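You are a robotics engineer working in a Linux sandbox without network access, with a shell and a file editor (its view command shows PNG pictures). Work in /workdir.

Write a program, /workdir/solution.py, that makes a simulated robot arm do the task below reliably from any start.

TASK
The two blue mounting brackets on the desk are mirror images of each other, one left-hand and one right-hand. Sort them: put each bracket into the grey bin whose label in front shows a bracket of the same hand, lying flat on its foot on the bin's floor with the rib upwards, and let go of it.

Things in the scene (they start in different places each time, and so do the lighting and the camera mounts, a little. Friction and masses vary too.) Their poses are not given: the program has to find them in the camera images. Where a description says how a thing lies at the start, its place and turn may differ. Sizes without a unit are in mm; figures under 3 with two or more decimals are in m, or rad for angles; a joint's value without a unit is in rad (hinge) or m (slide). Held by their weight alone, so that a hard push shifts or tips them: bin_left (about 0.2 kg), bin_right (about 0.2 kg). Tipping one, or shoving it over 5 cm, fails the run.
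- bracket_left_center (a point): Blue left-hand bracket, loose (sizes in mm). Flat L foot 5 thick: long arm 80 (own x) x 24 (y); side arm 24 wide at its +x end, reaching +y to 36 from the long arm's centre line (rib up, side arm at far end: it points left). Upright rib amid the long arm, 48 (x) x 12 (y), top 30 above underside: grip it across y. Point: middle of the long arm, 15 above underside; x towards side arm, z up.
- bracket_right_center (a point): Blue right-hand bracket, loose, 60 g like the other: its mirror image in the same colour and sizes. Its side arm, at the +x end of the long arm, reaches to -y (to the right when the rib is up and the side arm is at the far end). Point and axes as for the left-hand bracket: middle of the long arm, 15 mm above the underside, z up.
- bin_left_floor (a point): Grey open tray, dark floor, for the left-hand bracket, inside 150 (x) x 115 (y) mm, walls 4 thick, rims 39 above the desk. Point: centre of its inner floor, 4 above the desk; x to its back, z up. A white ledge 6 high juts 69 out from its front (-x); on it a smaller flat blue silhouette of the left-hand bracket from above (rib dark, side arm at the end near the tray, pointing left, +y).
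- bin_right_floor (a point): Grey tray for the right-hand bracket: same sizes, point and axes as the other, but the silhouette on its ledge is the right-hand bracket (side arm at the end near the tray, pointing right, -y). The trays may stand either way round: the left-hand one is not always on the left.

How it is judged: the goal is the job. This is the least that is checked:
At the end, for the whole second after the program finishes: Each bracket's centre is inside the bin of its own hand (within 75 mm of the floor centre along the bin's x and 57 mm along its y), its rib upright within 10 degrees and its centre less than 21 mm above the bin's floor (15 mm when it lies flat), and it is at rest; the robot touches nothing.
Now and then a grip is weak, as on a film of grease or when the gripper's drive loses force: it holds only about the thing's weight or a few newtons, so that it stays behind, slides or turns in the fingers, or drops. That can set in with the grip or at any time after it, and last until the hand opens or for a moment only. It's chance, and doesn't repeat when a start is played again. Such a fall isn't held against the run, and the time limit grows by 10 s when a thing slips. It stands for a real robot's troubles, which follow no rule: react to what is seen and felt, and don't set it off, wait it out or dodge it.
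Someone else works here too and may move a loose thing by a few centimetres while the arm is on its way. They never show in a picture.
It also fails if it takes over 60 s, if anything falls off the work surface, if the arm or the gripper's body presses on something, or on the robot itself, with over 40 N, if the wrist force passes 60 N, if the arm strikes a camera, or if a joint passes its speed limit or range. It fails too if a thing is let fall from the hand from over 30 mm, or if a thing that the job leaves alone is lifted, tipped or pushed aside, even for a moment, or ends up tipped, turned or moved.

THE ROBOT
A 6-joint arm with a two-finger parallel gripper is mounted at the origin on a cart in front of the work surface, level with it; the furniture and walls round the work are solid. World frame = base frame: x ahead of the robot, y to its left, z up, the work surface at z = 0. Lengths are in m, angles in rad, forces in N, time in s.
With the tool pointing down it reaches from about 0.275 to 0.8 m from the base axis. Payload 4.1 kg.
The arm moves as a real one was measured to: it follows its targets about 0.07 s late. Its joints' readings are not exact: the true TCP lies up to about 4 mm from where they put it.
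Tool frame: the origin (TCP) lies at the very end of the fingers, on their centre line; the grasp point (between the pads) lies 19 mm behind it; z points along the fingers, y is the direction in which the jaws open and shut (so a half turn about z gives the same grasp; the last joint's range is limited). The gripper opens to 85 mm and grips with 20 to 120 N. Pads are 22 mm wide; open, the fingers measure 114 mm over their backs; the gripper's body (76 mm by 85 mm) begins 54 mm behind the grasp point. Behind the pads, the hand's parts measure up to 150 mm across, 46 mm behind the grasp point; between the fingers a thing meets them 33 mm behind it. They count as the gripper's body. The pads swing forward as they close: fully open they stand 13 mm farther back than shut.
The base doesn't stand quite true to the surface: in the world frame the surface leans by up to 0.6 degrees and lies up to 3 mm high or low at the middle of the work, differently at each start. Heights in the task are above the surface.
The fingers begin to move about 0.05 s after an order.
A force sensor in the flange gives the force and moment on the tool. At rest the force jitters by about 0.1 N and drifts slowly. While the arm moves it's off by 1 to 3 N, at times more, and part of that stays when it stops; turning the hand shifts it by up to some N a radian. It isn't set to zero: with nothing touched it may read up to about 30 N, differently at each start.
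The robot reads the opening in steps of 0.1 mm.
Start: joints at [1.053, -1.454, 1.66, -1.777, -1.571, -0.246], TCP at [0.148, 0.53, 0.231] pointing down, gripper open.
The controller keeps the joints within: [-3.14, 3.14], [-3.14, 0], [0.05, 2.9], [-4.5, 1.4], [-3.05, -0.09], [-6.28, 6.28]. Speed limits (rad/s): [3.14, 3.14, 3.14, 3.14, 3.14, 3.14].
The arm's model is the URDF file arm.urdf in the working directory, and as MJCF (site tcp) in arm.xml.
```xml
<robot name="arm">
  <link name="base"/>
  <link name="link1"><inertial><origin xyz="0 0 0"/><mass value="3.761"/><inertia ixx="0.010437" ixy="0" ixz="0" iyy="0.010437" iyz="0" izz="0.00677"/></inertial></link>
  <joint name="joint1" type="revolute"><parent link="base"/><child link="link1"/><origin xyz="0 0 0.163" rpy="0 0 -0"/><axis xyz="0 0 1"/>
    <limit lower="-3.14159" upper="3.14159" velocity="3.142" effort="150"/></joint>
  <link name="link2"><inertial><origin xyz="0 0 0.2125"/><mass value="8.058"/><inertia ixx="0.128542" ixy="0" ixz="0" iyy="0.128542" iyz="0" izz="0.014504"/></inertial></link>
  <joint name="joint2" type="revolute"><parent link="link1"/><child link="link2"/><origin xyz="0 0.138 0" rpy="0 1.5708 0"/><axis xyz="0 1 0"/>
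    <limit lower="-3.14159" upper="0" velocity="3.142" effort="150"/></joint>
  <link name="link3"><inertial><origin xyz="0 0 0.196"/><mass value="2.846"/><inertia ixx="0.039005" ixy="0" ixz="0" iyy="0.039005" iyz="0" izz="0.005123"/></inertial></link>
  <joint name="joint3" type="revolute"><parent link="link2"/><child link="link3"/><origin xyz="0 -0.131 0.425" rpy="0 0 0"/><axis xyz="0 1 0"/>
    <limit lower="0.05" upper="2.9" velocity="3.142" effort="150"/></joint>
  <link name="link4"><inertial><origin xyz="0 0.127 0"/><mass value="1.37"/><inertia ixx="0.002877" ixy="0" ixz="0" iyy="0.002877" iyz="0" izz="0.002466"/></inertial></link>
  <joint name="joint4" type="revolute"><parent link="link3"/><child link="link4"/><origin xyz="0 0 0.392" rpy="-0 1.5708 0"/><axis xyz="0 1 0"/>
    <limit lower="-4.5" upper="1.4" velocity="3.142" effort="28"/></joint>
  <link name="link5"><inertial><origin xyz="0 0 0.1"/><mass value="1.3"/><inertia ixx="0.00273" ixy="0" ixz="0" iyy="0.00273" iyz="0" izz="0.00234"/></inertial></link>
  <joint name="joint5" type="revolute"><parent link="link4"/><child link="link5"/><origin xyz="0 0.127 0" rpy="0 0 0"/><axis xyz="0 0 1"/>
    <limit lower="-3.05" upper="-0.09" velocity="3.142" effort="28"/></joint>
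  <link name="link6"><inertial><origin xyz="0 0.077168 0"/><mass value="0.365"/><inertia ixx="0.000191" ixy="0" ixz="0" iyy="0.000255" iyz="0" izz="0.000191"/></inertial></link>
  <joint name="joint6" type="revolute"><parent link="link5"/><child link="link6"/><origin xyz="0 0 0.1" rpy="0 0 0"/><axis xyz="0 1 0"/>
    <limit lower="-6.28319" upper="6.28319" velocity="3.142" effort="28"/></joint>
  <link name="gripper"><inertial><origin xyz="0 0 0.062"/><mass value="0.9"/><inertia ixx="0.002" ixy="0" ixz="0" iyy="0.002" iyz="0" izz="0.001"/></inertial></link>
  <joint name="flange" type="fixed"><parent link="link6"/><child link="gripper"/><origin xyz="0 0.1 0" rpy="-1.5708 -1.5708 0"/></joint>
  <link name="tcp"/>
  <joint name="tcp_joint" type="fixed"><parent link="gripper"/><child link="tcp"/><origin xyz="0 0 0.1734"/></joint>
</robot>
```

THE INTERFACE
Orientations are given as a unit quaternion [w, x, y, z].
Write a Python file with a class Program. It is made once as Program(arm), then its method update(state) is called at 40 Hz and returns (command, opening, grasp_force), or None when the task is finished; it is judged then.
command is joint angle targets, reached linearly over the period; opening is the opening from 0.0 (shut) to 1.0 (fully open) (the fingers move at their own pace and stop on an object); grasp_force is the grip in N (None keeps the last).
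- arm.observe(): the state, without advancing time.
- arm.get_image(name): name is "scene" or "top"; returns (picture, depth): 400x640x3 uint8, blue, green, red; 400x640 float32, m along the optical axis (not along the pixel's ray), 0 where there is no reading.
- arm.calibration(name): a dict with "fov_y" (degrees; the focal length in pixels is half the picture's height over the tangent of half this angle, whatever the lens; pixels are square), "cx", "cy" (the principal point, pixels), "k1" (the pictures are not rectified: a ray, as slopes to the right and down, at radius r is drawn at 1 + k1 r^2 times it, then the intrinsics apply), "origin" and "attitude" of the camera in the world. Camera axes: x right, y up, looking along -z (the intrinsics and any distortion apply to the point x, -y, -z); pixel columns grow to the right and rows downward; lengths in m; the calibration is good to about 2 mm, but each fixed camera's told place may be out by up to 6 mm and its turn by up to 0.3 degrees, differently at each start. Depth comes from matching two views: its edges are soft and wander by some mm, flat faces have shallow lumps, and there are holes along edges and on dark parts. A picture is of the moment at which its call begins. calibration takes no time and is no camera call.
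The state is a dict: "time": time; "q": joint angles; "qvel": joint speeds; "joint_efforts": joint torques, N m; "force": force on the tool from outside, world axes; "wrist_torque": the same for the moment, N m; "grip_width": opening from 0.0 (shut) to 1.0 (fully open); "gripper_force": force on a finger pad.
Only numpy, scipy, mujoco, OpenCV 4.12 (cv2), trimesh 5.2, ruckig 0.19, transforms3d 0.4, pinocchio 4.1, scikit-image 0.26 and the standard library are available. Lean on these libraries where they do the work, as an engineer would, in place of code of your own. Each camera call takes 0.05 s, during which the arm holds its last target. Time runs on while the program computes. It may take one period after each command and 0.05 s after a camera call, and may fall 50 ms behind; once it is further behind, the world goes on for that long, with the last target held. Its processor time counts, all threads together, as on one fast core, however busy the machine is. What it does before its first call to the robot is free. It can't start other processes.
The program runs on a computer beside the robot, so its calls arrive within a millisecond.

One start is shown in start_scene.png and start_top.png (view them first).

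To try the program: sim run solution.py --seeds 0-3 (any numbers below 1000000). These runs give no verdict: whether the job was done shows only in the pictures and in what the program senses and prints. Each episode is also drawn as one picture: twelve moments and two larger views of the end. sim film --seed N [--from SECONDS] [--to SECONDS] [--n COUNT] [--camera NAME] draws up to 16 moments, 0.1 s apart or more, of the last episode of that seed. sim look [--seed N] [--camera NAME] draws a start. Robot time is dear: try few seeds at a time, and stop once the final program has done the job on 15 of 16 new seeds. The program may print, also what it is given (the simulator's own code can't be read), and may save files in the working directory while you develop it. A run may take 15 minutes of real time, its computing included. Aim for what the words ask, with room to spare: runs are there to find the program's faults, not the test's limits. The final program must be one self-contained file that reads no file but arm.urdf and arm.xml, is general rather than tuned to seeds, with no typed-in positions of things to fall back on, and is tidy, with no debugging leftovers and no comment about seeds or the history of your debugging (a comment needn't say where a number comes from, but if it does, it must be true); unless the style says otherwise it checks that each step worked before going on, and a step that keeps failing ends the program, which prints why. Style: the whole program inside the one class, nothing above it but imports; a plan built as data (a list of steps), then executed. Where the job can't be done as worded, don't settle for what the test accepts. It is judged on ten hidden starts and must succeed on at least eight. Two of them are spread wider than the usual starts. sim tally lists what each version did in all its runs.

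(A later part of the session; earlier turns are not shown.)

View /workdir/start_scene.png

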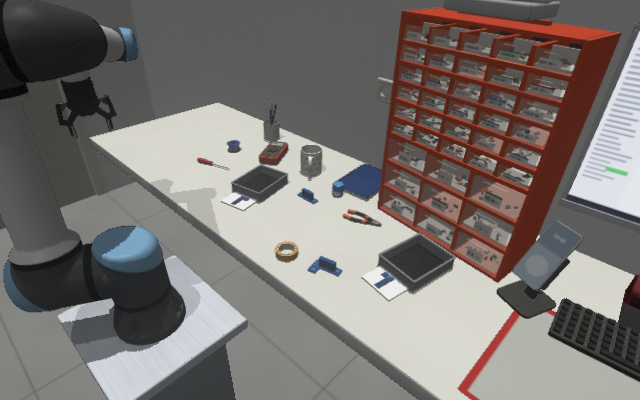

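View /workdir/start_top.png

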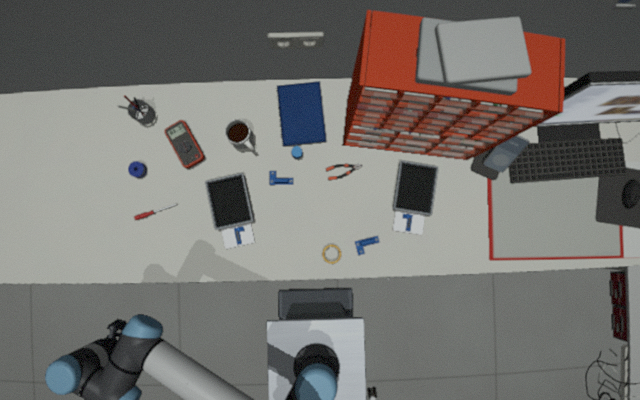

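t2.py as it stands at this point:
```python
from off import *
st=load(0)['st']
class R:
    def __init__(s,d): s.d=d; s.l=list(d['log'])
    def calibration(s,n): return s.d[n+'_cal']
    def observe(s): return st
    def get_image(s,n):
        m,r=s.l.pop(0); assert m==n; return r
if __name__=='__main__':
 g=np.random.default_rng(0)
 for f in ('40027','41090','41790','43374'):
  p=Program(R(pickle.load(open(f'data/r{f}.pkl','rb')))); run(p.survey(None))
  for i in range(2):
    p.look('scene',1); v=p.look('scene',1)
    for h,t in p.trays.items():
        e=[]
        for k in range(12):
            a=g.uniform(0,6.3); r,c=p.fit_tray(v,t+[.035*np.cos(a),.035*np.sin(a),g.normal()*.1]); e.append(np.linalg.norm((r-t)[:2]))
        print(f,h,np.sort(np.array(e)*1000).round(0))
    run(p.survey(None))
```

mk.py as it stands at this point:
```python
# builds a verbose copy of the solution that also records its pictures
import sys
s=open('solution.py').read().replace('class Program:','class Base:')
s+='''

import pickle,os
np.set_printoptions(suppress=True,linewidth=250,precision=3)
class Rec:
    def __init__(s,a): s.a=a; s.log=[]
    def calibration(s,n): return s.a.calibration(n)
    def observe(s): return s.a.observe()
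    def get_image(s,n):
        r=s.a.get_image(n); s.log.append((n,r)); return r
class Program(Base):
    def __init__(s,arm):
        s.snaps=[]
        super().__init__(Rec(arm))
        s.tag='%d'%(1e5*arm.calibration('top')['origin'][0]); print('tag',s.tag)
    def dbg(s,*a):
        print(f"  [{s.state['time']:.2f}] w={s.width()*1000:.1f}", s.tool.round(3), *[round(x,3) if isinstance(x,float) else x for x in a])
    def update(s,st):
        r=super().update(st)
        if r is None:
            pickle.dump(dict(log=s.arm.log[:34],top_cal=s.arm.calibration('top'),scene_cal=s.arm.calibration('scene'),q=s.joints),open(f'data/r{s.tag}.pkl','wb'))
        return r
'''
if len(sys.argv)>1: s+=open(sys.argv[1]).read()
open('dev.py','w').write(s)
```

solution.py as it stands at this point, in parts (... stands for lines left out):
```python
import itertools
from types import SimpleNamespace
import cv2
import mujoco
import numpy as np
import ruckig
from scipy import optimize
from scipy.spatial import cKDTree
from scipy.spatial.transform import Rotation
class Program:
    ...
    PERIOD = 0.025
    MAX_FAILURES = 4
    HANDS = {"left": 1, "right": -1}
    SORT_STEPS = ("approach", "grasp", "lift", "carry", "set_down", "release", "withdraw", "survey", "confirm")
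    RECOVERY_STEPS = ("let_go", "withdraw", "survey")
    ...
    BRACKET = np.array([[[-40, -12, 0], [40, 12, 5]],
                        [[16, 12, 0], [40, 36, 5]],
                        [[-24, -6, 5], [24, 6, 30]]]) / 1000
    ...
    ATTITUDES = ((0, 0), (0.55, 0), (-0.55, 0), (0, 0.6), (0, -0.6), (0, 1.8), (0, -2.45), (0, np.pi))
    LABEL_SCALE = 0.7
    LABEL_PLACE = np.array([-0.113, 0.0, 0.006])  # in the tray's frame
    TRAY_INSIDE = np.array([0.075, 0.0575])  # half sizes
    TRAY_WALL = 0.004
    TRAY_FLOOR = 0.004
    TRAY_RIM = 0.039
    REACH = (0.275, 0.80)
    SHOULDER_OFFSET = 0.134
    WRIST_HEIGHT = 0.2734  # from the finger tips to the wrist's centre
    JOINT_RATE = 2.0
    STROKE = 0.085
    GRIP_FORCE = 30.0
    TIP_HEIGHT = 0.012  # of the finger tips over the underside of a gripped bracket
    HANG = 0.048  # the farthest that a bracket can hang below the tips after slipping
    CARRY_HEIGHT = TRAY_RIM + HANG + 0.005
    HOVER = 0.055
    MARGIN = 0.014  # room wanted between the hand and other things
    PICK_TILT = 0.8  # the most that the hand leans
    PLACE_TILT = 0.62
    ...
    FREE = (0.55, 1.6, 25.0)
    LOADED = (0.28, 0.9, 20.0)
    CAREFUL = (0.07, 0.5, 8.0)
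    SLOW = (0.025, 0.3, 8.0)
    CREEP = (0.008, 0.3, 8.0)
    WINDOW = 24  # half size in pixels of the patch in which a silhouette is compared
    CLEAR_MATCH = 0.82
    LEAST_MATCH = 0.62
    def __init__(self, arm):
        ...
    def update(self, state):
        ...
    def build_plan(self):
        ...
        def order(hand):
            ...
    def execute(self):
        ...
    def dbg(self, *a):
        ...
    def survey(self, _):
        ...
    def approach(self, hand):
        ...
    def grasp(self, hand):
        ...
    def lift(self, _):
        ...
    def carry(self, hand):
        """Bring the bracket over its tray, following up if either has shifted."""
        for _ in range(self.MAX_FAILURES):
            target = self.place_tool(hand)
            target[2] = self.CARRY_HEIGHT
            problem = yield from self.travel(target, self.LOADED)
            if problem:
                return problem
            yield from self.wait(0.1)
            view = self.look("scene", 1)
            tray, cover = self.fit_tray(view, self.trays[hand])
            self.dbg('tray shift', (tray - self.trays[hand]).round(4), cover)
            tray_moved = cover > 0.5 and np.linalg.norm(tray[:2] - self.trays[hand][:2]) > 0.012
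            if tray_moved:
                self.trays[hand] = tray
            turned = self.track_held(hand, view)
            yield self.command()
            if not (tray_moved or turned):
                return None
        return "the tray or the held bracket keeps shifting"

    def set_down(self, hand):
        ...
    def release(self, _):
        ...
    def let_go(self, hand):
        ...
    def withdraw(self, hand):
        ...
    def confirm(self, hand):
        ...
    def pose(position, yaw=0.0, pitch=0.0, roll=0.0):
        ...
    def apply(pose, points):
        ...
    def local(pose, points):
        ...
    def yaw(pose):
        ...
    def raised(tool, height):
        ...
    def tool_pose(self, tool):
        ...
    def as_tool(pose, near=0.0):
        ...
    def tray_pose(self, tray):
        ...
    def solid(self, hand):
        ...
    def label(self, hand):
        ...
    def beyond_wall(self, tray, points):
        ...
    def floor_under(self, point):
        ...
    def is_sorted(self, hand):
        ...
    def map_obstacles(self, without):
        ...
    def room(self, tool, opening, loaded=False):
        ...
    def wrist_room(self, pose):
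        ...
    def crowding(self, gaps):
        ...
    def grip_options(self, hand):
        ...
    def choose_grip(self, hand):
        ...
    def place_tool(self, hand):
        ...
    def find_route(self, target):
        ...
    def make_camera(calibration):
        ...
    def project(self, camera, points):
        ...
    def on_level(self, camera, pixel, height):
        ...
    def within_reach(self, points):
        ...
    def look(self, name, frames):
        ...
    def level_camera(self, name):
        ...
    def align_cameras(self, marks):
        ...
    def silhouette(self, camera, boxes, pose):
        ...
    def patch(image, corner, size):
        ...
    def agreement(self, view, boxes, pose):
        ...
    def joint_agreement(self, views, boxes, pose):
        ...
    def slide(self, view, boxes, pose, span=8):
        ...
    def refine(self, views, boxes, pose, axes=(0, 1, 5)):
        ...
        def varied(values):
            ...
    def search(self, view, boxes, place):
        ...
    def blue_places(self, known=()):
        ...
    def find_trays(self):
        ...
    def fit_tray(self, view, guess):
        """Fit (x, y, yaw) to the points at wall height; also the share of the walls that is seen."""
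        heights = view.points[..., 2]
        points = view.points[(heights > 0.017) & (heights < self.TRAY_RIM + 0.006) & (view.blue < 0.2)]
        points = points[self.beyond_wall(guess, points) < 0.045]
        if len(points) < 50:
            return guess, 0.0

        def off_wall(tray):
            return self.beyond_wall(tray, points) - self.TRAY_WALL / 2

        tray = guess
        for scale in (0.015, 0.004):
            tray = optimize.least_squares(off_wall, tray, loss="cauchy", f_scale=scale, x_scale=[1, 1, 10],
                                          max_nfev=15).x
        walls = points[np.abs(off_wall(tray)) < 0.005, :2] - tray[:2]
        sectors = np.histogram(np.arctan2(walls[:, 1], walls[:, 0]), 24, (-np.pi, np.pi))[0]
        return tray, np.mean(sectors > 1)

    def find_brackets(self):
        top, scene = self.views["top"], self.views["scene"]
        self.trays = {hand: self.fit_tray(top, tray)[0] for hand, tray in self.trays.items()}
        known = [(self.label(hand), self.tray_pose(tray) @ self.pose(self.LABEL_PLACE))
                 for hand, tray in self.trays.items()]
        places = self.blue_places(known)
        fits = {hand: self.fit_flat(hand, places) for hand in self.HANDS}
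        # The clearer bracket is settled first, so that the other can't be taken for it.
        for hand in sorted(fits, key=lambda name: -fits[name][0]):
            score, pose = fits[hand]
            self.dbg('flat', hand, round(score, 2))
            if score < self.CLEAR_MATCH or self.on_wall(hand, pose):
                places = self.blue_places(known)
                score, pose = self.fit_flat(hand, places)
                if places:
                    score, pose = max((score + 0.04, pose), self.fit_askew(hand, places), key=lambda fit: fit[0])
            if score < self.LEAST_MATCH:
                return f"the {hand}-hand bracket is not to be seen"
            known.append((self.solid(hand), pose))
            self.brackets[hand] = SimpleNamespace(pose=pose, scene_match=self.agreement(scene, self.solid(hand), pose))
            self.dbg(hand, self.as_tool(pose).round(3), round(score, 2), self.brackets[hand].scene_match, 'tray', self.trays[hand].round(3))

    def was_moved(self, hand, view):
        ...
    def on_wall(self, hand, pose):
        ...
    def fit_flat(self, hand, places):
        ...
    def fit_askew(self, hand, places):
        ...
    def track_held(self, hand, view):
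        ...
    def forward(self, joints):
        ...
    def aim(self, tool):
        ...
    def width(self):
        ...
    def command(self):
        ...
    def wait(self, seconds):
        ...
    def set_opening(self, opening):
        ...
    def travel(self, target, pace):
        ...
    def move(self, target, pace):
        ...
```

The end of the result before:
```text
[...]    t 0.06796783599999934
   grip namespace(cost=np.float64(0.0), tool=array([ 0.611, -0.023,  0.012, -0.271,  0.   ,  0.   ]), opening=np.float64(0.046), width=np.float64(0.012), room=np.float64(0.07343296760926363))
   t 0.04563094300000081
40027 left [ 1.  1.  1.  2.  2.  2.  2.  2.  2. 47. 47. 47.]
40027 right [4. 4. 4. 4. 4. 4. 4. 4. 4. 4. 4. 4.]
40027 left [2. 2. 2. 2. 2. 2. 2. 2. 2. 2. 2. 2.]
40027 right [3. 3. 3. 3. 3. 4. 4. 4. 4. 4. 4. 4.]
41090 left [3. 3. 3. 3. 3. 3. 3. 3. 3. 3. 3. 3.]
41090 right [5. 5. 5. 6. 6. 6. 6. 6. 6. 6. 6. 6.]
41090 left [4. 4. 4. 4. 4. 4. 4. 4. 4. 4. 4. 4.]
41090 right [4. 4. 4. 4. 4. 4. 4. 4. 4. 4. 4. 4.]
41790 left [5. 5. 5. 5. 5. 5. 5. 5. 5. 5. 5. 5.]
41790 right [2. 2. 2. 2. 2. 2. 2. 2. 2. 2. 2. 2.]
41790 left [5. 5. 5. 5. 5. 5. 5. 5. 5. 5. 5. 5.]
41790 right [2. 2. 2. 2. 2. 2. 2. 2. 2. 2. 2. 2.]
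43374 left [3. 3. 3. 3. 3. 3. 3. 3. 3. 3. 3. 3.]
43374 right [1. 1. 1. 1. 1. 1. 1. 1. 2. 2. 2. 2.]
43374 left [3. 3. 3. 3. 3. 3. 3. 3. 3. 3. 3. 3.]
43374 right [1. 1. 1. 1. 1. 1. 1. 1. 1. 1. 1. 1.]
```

```bash
cd /workdir; python - <<'E'
s=open('solution.py').read()
i=s.index("        tray = guess\n        for scale"); j=s.index("    def find_brackets")
s=s[:i]+'''        fits = []
        for shift in 0.025 * np.array([[0, 0, 0], [1, 0, 0], [-1, 0, 0], [0, 1, 0], [0, -1, 0]]):
            tray = optimize.least_squares(off_wall, guess + shift, loss="cauchy", f_scale=0.004, x_scale=[1, 1, 10],
                                          max_nfev=25).x
            walls = points[np.abs(off_wall(tray)) < 0.005, :2] - tray[:2]
            sectors = np.histogram(np.arctan2(walls[:, 1], walls[:, 0]), 24, (-np.pi, np.pi))[0]
            fits.append((tray, np.mean(sectors > 1)))
            if fits[-1][1] > 0.85:
                break
        return max(fits, key=lambda fit: fit[1])

'''+s[j:]
s=s.replace("tray_moved = cover > 0.5","tray_moved = cover > 0.7")
open('solution.py','w').write(s)
E
python t2.py; python mk.py droptest.txt; sim run dev.py --seeds 9-11 > log.txt; grep -v -e label -e align -e 'peak ' -e 'None$' -e route -e flat  log.txt | cut -c1-280
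```

```text
40027 left [ 1.  1.  2.  2.  2.  2.  2.  2. 47. 47. 47. 47.]
40027 right [4. 4. 4. 4. 4. 4. 4. 4. 4. 4. 4. 4.]
40027 left [2. 2. 2. 2. 2. 2. 2. 2. 2. 2. 2. 2.]
40027 right [3. 3. 3. 3. 3. 4. 4. 4. 4. 4. 4. 4.]
41090 left [3. 3. 3. 3. 3. 3. 3. 3. 3. 3. 3. 3.]
41090 right [5. 5. 5. 6. 6. 6. 6. 6. 6. 6. 6. 6.]
41090 left [4. 4. 4. 4. 4. 4. 4. 4. 4. 4. 4. 4.]
41090 right [4. 4. 4. 4. 4. 4. 4. 4. 4. 4. 4. 4.]
41790 left [5. 5. 5. 5. 5. 5. 5. 5. 5. 5. 5. 5.]
41790 right [2. 2. 2. 2. 2. 2. 2. 2. 2. 2. 2. 2.]
41790 left [5. 5. 5. 5. 5. 5. 5. 5. 5. 5. 5. 5.]
41790 right [2. 2. 2. 2. 2. 2. 2. 2. 2. 2. 2. 2.]
43374 left [3. 3. 3. 3. 3. 3. 3. 3. 3. 3. 3. 3.]
43374 right [1. 1. 1. 1. 1. 1. 1. 1. 2. 2. 2. 2.]
43374 left [3. 3. 3. 3. 3. 3. 3. 3. 3. 3. 3. 3.]
43374 right [1. 1. 1. 1. 1. 1. 1. 1. 1. 1. 1. 1.]
seed 9: ran (46.57 s, 2.09 s of it while the program computed)
  peaks (forces smoothed over 0.04 s; joint_speed as a share of its limit): {'wrist_N': 12.36, 'joint_speed': 0.53}; upsets: ['bracket_left was moved 22 mm at 2.3 s']
  printed:
    tag 40711
      [0.10] w=85.0 [0.148 0.53  0.231 1.299 0.    0.   ] right [ 0.435 -0.042  0.    -1.1    0.     0.   ] 0.9 0.854 tray [0.454 0.224 0.169]
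      [0.10] w=85.0 [0.148 0.53  0.231 1.299 0.    0.   ] left [ 0.506  0.021  0.    -2.954  0.     0.   ] 0.89 0.841 tray [ 0.559 -0.206  0.102]
      [1.05] w=85.0 [0.148 0.53  0.231 1.299 0.    0.   ] grip namespace(cost=np.float64(0.0), tool=array([0.504, 0.021, 0.012, 0.187, 0.   , 0.   ]), opening=np.float64(0.046), width=np.float64(0.012), room=np.float64(0.05899765712088275))
      [2.90] w=46.0 [0.504 0.021 0.067 0.187 0.    0.   ] hover right 0.834 0.854
      [2.90] w=46.0 [0.504 0.021 0.067 0.187 0.    0.   ] hover left 0.404 0.841
      [2.90] w=46.0 [0.504 0.021 0.067 0.187 0.    0.   ] approach left the left-hand bracket was moved
    2.9 s: approach failed: the left-hand bracket was moved
      [5.20] w=46.0 [0.148 0.53  0.231 1.299 0.    0.   ] right [ 0.435 -0.041  0.    -1.09   0.     0.   ] 0.88 0.825 tray [0.454 0.224 0.178]
      [5.20] w=46.0 [0.148 0.53  0.231 1.299 0.    0.   ] left [ 0.487  0.01   0.    -2.966  0.     0.   ] 0.84 0.744 tray [ 0.56  -0.206  0.105]
      [5.70] w=46.0 [0.148 0.53  0.231 1.299 0.    0.   ] grip namespace(cost=np.float64(0.0), tool=array([0.485, 0.01 , 0.012, 0.176, 0.   , 0.   ]), opening=np.float64(0.046), width=np.float64(0.012), room=np.float64(0.03723316934511197))
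      [7.58] w=46.0 [0.485 0.01  0.067 0.176 0.    0.   ] hover right 0.84 0.825
      [7.58] w=46.0 [0.485 0.01  0.067 0.176 0.    0.   ] hover left 0.738 0.744
    TEST DROP {'t': 11.25, 'gap': 0.059527984080518265}
      [11.75] w=0.0 [ 0.554 -0.192  0.092  0.109  0.     0.   ] carry left the bracket slipped out of the fingers
    11.8 s: carry failed: the bracket slipped out of the fingers
      [14.78] w=32.0 [0.148 0.53  0.231 1.299 0.    0.   ] right [ 0.435 -0.041  0.    -1.081  0.     0.   ] 0.91 0.88 tray [0.454 0.224 0.176]
      [14.78] w=32.0 [0.148 0.53  0.231 1.299 0.    0.   ] left [ 0.539 -0.128  0.013 -3.018 -0.019  1.728] 0.85 0.781 tray [ 0.56  -0.206  0.1  ]
      [15.58] w=32.0 [0.148 0.53  0.231 1.299 0.    0.   ] grip namespace(cost=np.float64(0.0), tool=array([ 0.436, -0.043,  0.012, -1.081,  0.   ,  0.   ]), opening=np.float64(0.046), width=np.float64(0.012), room=np.float64(0.030972417567954137))
      [18.16] w=46.0 [ 0.436 -0.043  0.067 -1.081  0.     0.   ] hover right 0.9 0.88
      [22.73] w=11.1 [0.455 0.229 0.092 0.176 0.    0.   ] tray shift [-0.001 -0.005 -0.011] 1.0
      [22.73] w=11.1 [0.455 0.229 0.092 0.176 0.    0.   ] held 0.85 0.85 0.0 [0. 0. 0.]
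      [25.53] w=11.1 [0.455 0.229 0.016 0.176 0.    0.   ] contact 10.124 [ 0.27  -0.419 -0.276]
      [25.53] w=11.1 [0.455 0.229 0.016 0.176 0.    0.   ] touch at 0.0
      [28.01] w=32.0 [0.148 0.53  0.231 1.299 0.    0.   ] right [0.456 0.232 0.004 0.183 0.    0.   ] 0.91 0.975 tray [0.454 0.224 0.169]
      [28.01] w=32.0 [0.148 0.53  0.231 1.299 0.    0.   ] left [ 0.539 -0.129  0.014 -3.029 -0.027  1.713] 0.85 0.774 tray [ 0.56  -0.205  0.106]
      [28.93] w=32.0 [0.148 0.53  0.231 1.299 0.    0.   ] grip namespace(cost=np.float64(0.6371311784229385), tool=array([ 0.511, -0.128,  0.036, -1.442, -0.522, -0.031]), opening=np.float64(0.05), width=np.float64(0.024), room=np.float64(0.01370440046306687))
      [31.86] w=50.0 [ 0.511 -0.128  0.091 -1.442 -0.522 -0.031] hover left 0.789 0.774
      [36.12] w=22.3 [ 0.534 -0.225  0.092 -1.465  0.62  -0.   ] tray shift [-0.003 -0.     0.018] 0.875
      [36.12] w=22.3 [ 0.534 -0.225  0.092 -1.465  0.62  -0.   ] held 0.86 0.87 0.0 [ 0.    0.   -0.01]
      [40.65] w=22.3 [ 0.534 -0.225  0.009 -1.465  0.62  -0.   ] contact 10.606 [-0.029 -0.08   3.869]
      [40.65] w=22.3 [ 0.534 -0.225  0.009 -1.465  0.62  -0.   ] touch at -0.014
      [44.76] w=43.9 [ 0.148  0.53   0.231  1.299  0.    -0.   ] right [0.456 0.232 0.004 0.176 0.    0.   ] 0.91 0.978 tray [0.454 0.224 0.175]
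      [44.76] w=43.9 [ 0.148  0.53   0.231  1.299  0.    -0.   ] left [ 0.561 -0.191  0.004 -3.064  0.     0.   ] 0.88 0.978 tray [ 0.56  -0.205  0.106]
    Both brackets lie in their trays after 45.3 s.
seed 10: ran (39.47 s, 1.64 s of it while the program computed)
  peaks (forces smoothed over 0.04 s; joint_speed as a share of its limit): {'wrist_N': 8.33, 'joint_speed': 0.69}
  printed:
    tag 42228
      [0.10] w=85.0 [0.148 0.53  0.231 1.299 0.    0.   ] right [ 0.519 -0.154  0.    -2.557  0.     0.   ] 0.96 0.953 tray [ 0.574 -0.302  0.127]
      [0.10] w=85.0 [0.148 0.53  0.231 1.299 0.    0.   ] left [0.52  0.041 0.    0.313 0.    0.   ] 0.96 0.951 tray [ 0.509  0.201 -0.16 ]
      [0.93] w=85.0 [0.148 0.53  0.231 1.299 0.    0.   ] grip namespace(cost=np.float64(0.0), tool=array([0.521, 0.042, 0.012, 0.313, 0.   , 0.   ]), opening=np.float64(0.046), width=np.float64(0.012), room=np.float64(0.04021835869655719))
      [2.70] w=46.0 [0.521 0.042 0.067 0.313 0.    0.   ] hover left 0.956 0.951
    TEST DROP {'t': 6.125, 'gap': 0.05780462530188746}
      [6.62] w=0.0 [ 0.511  0.186  0.092 -0.128  0.     0.   ] carry left the bracket slipped out of the fingers
    6.6 s: carry failed: the bracket slipped out of the fingers
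      [9.12] w=32.0 [0.148 0.53  0.231 1.299 0.    0.   ] right [ 0.519 -0.154  0.    -2.557  0.     0.   ] 0.96 0.952 tray [ 0.574 -0.302  0.131]
      [9.12] w=32.0 [0.148 0.53  0.231 1.299 0.    0.   ] left [ 0.518  0.112  0.013 -0.779 -0.009  1.771] 0.95 0.945 tray [ 0.511  0.203 -0.145]
      [9.98] w=32.0 [0.148 0.53  0.231 1.299 0.    0.   ] grip namespace(cost=np.float64(0.0), tool=array([ 0.518, -0.155,  0.012,  0.585,  0.   ,  0.   ]), opening=np.float64(0.046), width=np.float64(0.012), room=np.float64(0.03789547735629423))
      [11.98] w=46.0 [ 0.518 -0.155  0.067  0.585  0.     0.   ] hover right 0.949 0.952
      [16.16] w=11.1 [ 0.573 -0.307  0.092  0.131  0.     0.   ] tray shift [-0.003  0.     0.004] 0.958
      [16.16] w=11.1 [ 0.573 -0.307  0.092  0.131  0.     0.   ] held 0.88 0.78 0.25 [-0.017 -0.     0.003]
      [18.91] w=11.1 [ 0.573 -0.307  0.017  0.131  0.     0.   ] contact 9.987 [-1.311  0.355  0.418]
      [18.91] w=11.1 [ 0.573 -0.307  0.017  0.131  0.     0.   ] touch at 0.001
      [22.33] w=32.0 [0.148 0.53  0.231 1.299 0.    0.   ] right [ 0.572 -0.304  0.004 -3.03   0.     0.   ] 0.91 0.983 tray [ 0.574 -0.303  0.126]
      [22.33] w=32.0 [0.148 0.53  0.231 1.299 0.    0.   ] left [ 0.518  0.112  0.013 -0.777 -0.001  1.76 ] 0.95 0.948 tray [ 0.511  0.203 -0.143]
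      [23.23] w=32.0 [0.148 0.53  0.231 1.299 0.    0.   ] grip namespace(cost=np.float64(0.6619742178642037), tool=array([ 0.535,  0.089,  0.034,  0.795, -0.569, -0.001]), opening=np.float64(0.05), width=np.float64(0.024), room=np.float64(0.019631889041331826))
      [24.88] w=50.0 [ 0.535  0.089  0.089  0.795 -0.569 -0.001] hover left 0.955 0.948
      [30.76] w=22.4 [ 0.481  0.19   0.092 -1.714  0.62   0.   ] tray shift [-0.002 -0.004  0.006] 1.0
      [30.76] w=22.4 [ 0.481  0.19   0.092 -1.714  0.62   0.   ] held 0.51 0.52 1.0 [-0.027  0.     0.029]
      [34.13] w=22.4 [ 0.481  0.19   0.018 -1.714  0.62   0.   ] contact 8.064 [1.042 0.26  6.298]
      [34.13] w=22.4 [ 0.481  0.19   0.018 -1.714  0.62   0.   ] touch at -0.005
      [37.66] w=43.9 [0.148 0.53  0.231 1.299 0.    0.   ] left [0.512 0.212 0.004 2.988 0.    0.   ] 0.93 0.97 tray [ 0.511  0.204 -0.146]
      [37.66] w=43.9 [0.148 0.53  0.231 1.299 0.    0.   ] right [ 0.572 -0.303  0.004 -3.029  0.     0.   ] 0.91 0.983 tray [ 0.574 -0.302  0.118]
    Both brackets lie in their trays after 38.2 s.
seed 11: ran (39.34 s, 2.12 s of it while the program computed)
  peaks (forces smoothed over 0.04 s; joint_speed as a share of its limit): {'wrist_N': 7.74, 'joint_speed': 0.6}
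  printed:
    tag 39553
      [0.10] w=85.0 [0.148 0.53  0.231 1.299 0.    0.   ] left [0.491 0.099 0.    0.942 0.    0.   ] 0.93 0.936 tray [ 0.578  0.232 -0.18 ]
      [0.10] w=85.0 [0.148 0.53  0.231 1.299 0.    0.   ] right [ 0.451 -0.041  0.     0.907  0.     0.   ] 0.93 0.919 tray [ 0.582 -0.228 -0.156]
      [1.00] w=85.0 [0.148 0.53  0.231 1.299 0.    0.   ] grip namespace(cost=np.float64(0.0), tool=array([0.492, 0.1  , 0.012, 0.942, 0.   , 0.   ]), opening=np.float64(0.046), width=np.float64(0.012), room=np.float64(0.052030736613788243))
      [2.60] w=46.0 [0.492 0.1   0.067 0.942 0.    0.   ] hover left 0.951 0.936
    TEST DROP {'t': 6.05, 'gap': 0.05734980119807195}
      [6.62] w=0.0 [ 0.566  0.207  0.092 -0.007  0.     0.   ] carry left the bracket slipped out of the fingers
    6.6 s: carry failed: the bracket slipped out of the fingers
      [9.10] w=32.0 [0.148 0.53  0.231 1.299 0.    0.   ] right [ 0.451 -0.041  0.     0.893  0.     0.   ] 0.94 0.925 tray [ 0.582 -0.228 -0.156]
      [9.10] w=32.0 [0.148 0.53  0.231 1.299 0.    0.   ] left [0.529 0.136 0.014 0.267 0.033 1.76 ] 0.93 0.914 tray [ 0.578  0.231 -0.181]
      [10.22] w=32.0 [0.148 0.53  0.231 1.299 0.    0.   ] grip namespace(cost=np.float64(0.0), tool=array([ 0.452, -0.04 ,  0.012,  0.893,  0.   ,  0.   ]), opening=np.float64(0.046), width=np.float64(0.012), room=np.float64(0.061016785380186976))
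      [11.99] w=46.0 [ 0.452 -0.04   0.067  0.893  0.     0.   ] hover right 0.964 0.925
      [16.42] w=11.4 [ 0.585 -0.223  0.092 -0.156  0.     0.   ] tray shift [-0.003 -0.001  0.008] 0.833
      [16.42] w=11.4 [ 0.585 -0.223  0.092 -0.156  0.     0.   ] held 0.85 0.85 0.0 [0. 0. 0.]
      [19.89] w=11.6 [ 0.585 -0.223  0.011 -0.156  0.     0.   ] contact 8.95 [ 0.635 -1.349  0.062]
      [19.89] w=11.6 [ 0.585 -0.223  0.011 -0.156  0.     0.   ] touch at -0.005
      [23.29] w=32.0 [0.148 0.53  0.231 1.299 0.    0.   ] right [ 0.581 -0.223  0.004 -0.172  0.     0.   ] 0.89 0.958 tray [ 0.582 -0.227 -0.152]
      [23.29] w=32.0 [0.148 0.53  0.231 1.299 0.    0.   ] left [0.528 0.136 0.014 0.274 0.038 1.773] 0.93 0.922 tray [ 0.578  0.231 -0.182]
      [24.35] w=32.0 [0.148 0.53  0.231 1.299 0.    0.   ] grip namespace(cost=np.float64(0.7335171528493479), tool=array([ 0.557,  0.138,  0.035, -1.322,  0.581, -0.045]), opening=np.float64(0.05), width=np.float64(0.024), room=np.float64(0.010467219393891369))
      [26.80] w=50.0 [ 0.557  0.138  0.09  -1.322  0.581 -0.045] hover left 0.928 0.922
      [31.07] w=22.6 [ 0.609  0.243  0.092 -1.753 -0.62  -0.   ] tray shift [-0.002 -0.002  0.003] 1.0
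      [31.07] w=22.6 [ 0.609  0.243  0.092 -1.753 -0.62  -0.   ] held 0.91 0.92 0.0 [-0.012  0.     0.   ]
      [34.02] w=22.6 [ 0.609  0.243  0.021 -1.753 -0.62  -0.   ] contact 8.523 [-1.002 -1.276  5.634]
      [34.02] w=22.6 [ 0.609  0.243  0.021 -1.753 -0.62  -0.   ] touch at -0.002
      [37.55] w=43.9 [0.148 0.53  0.231 1.299 0.    0.   ] left [ 0.57   0.228  0.004 -0.153  0.     0.   ] 0.9 0.961 tray [ 0.578  0.231 -0.182]
      [37.55] w=43.9 [0.148 0.53  0.231 1.299 0.    0.   ] right [ 0.58  -0.223  0.004 -0.172  0.     0.   ] 0.88 0.958 tray [ 0.582 -0.228 -0.153]
    Both brackets lie in their trays after 38.0 s.
seed 9 drawn, picture: /workdir/pics/film_23_9.png
seed 10 drawn, picture: /workdir/pics/film_23_10.png
seed 11 drawn, picture: /workdir/pics/film_23_11.png
3 run
```

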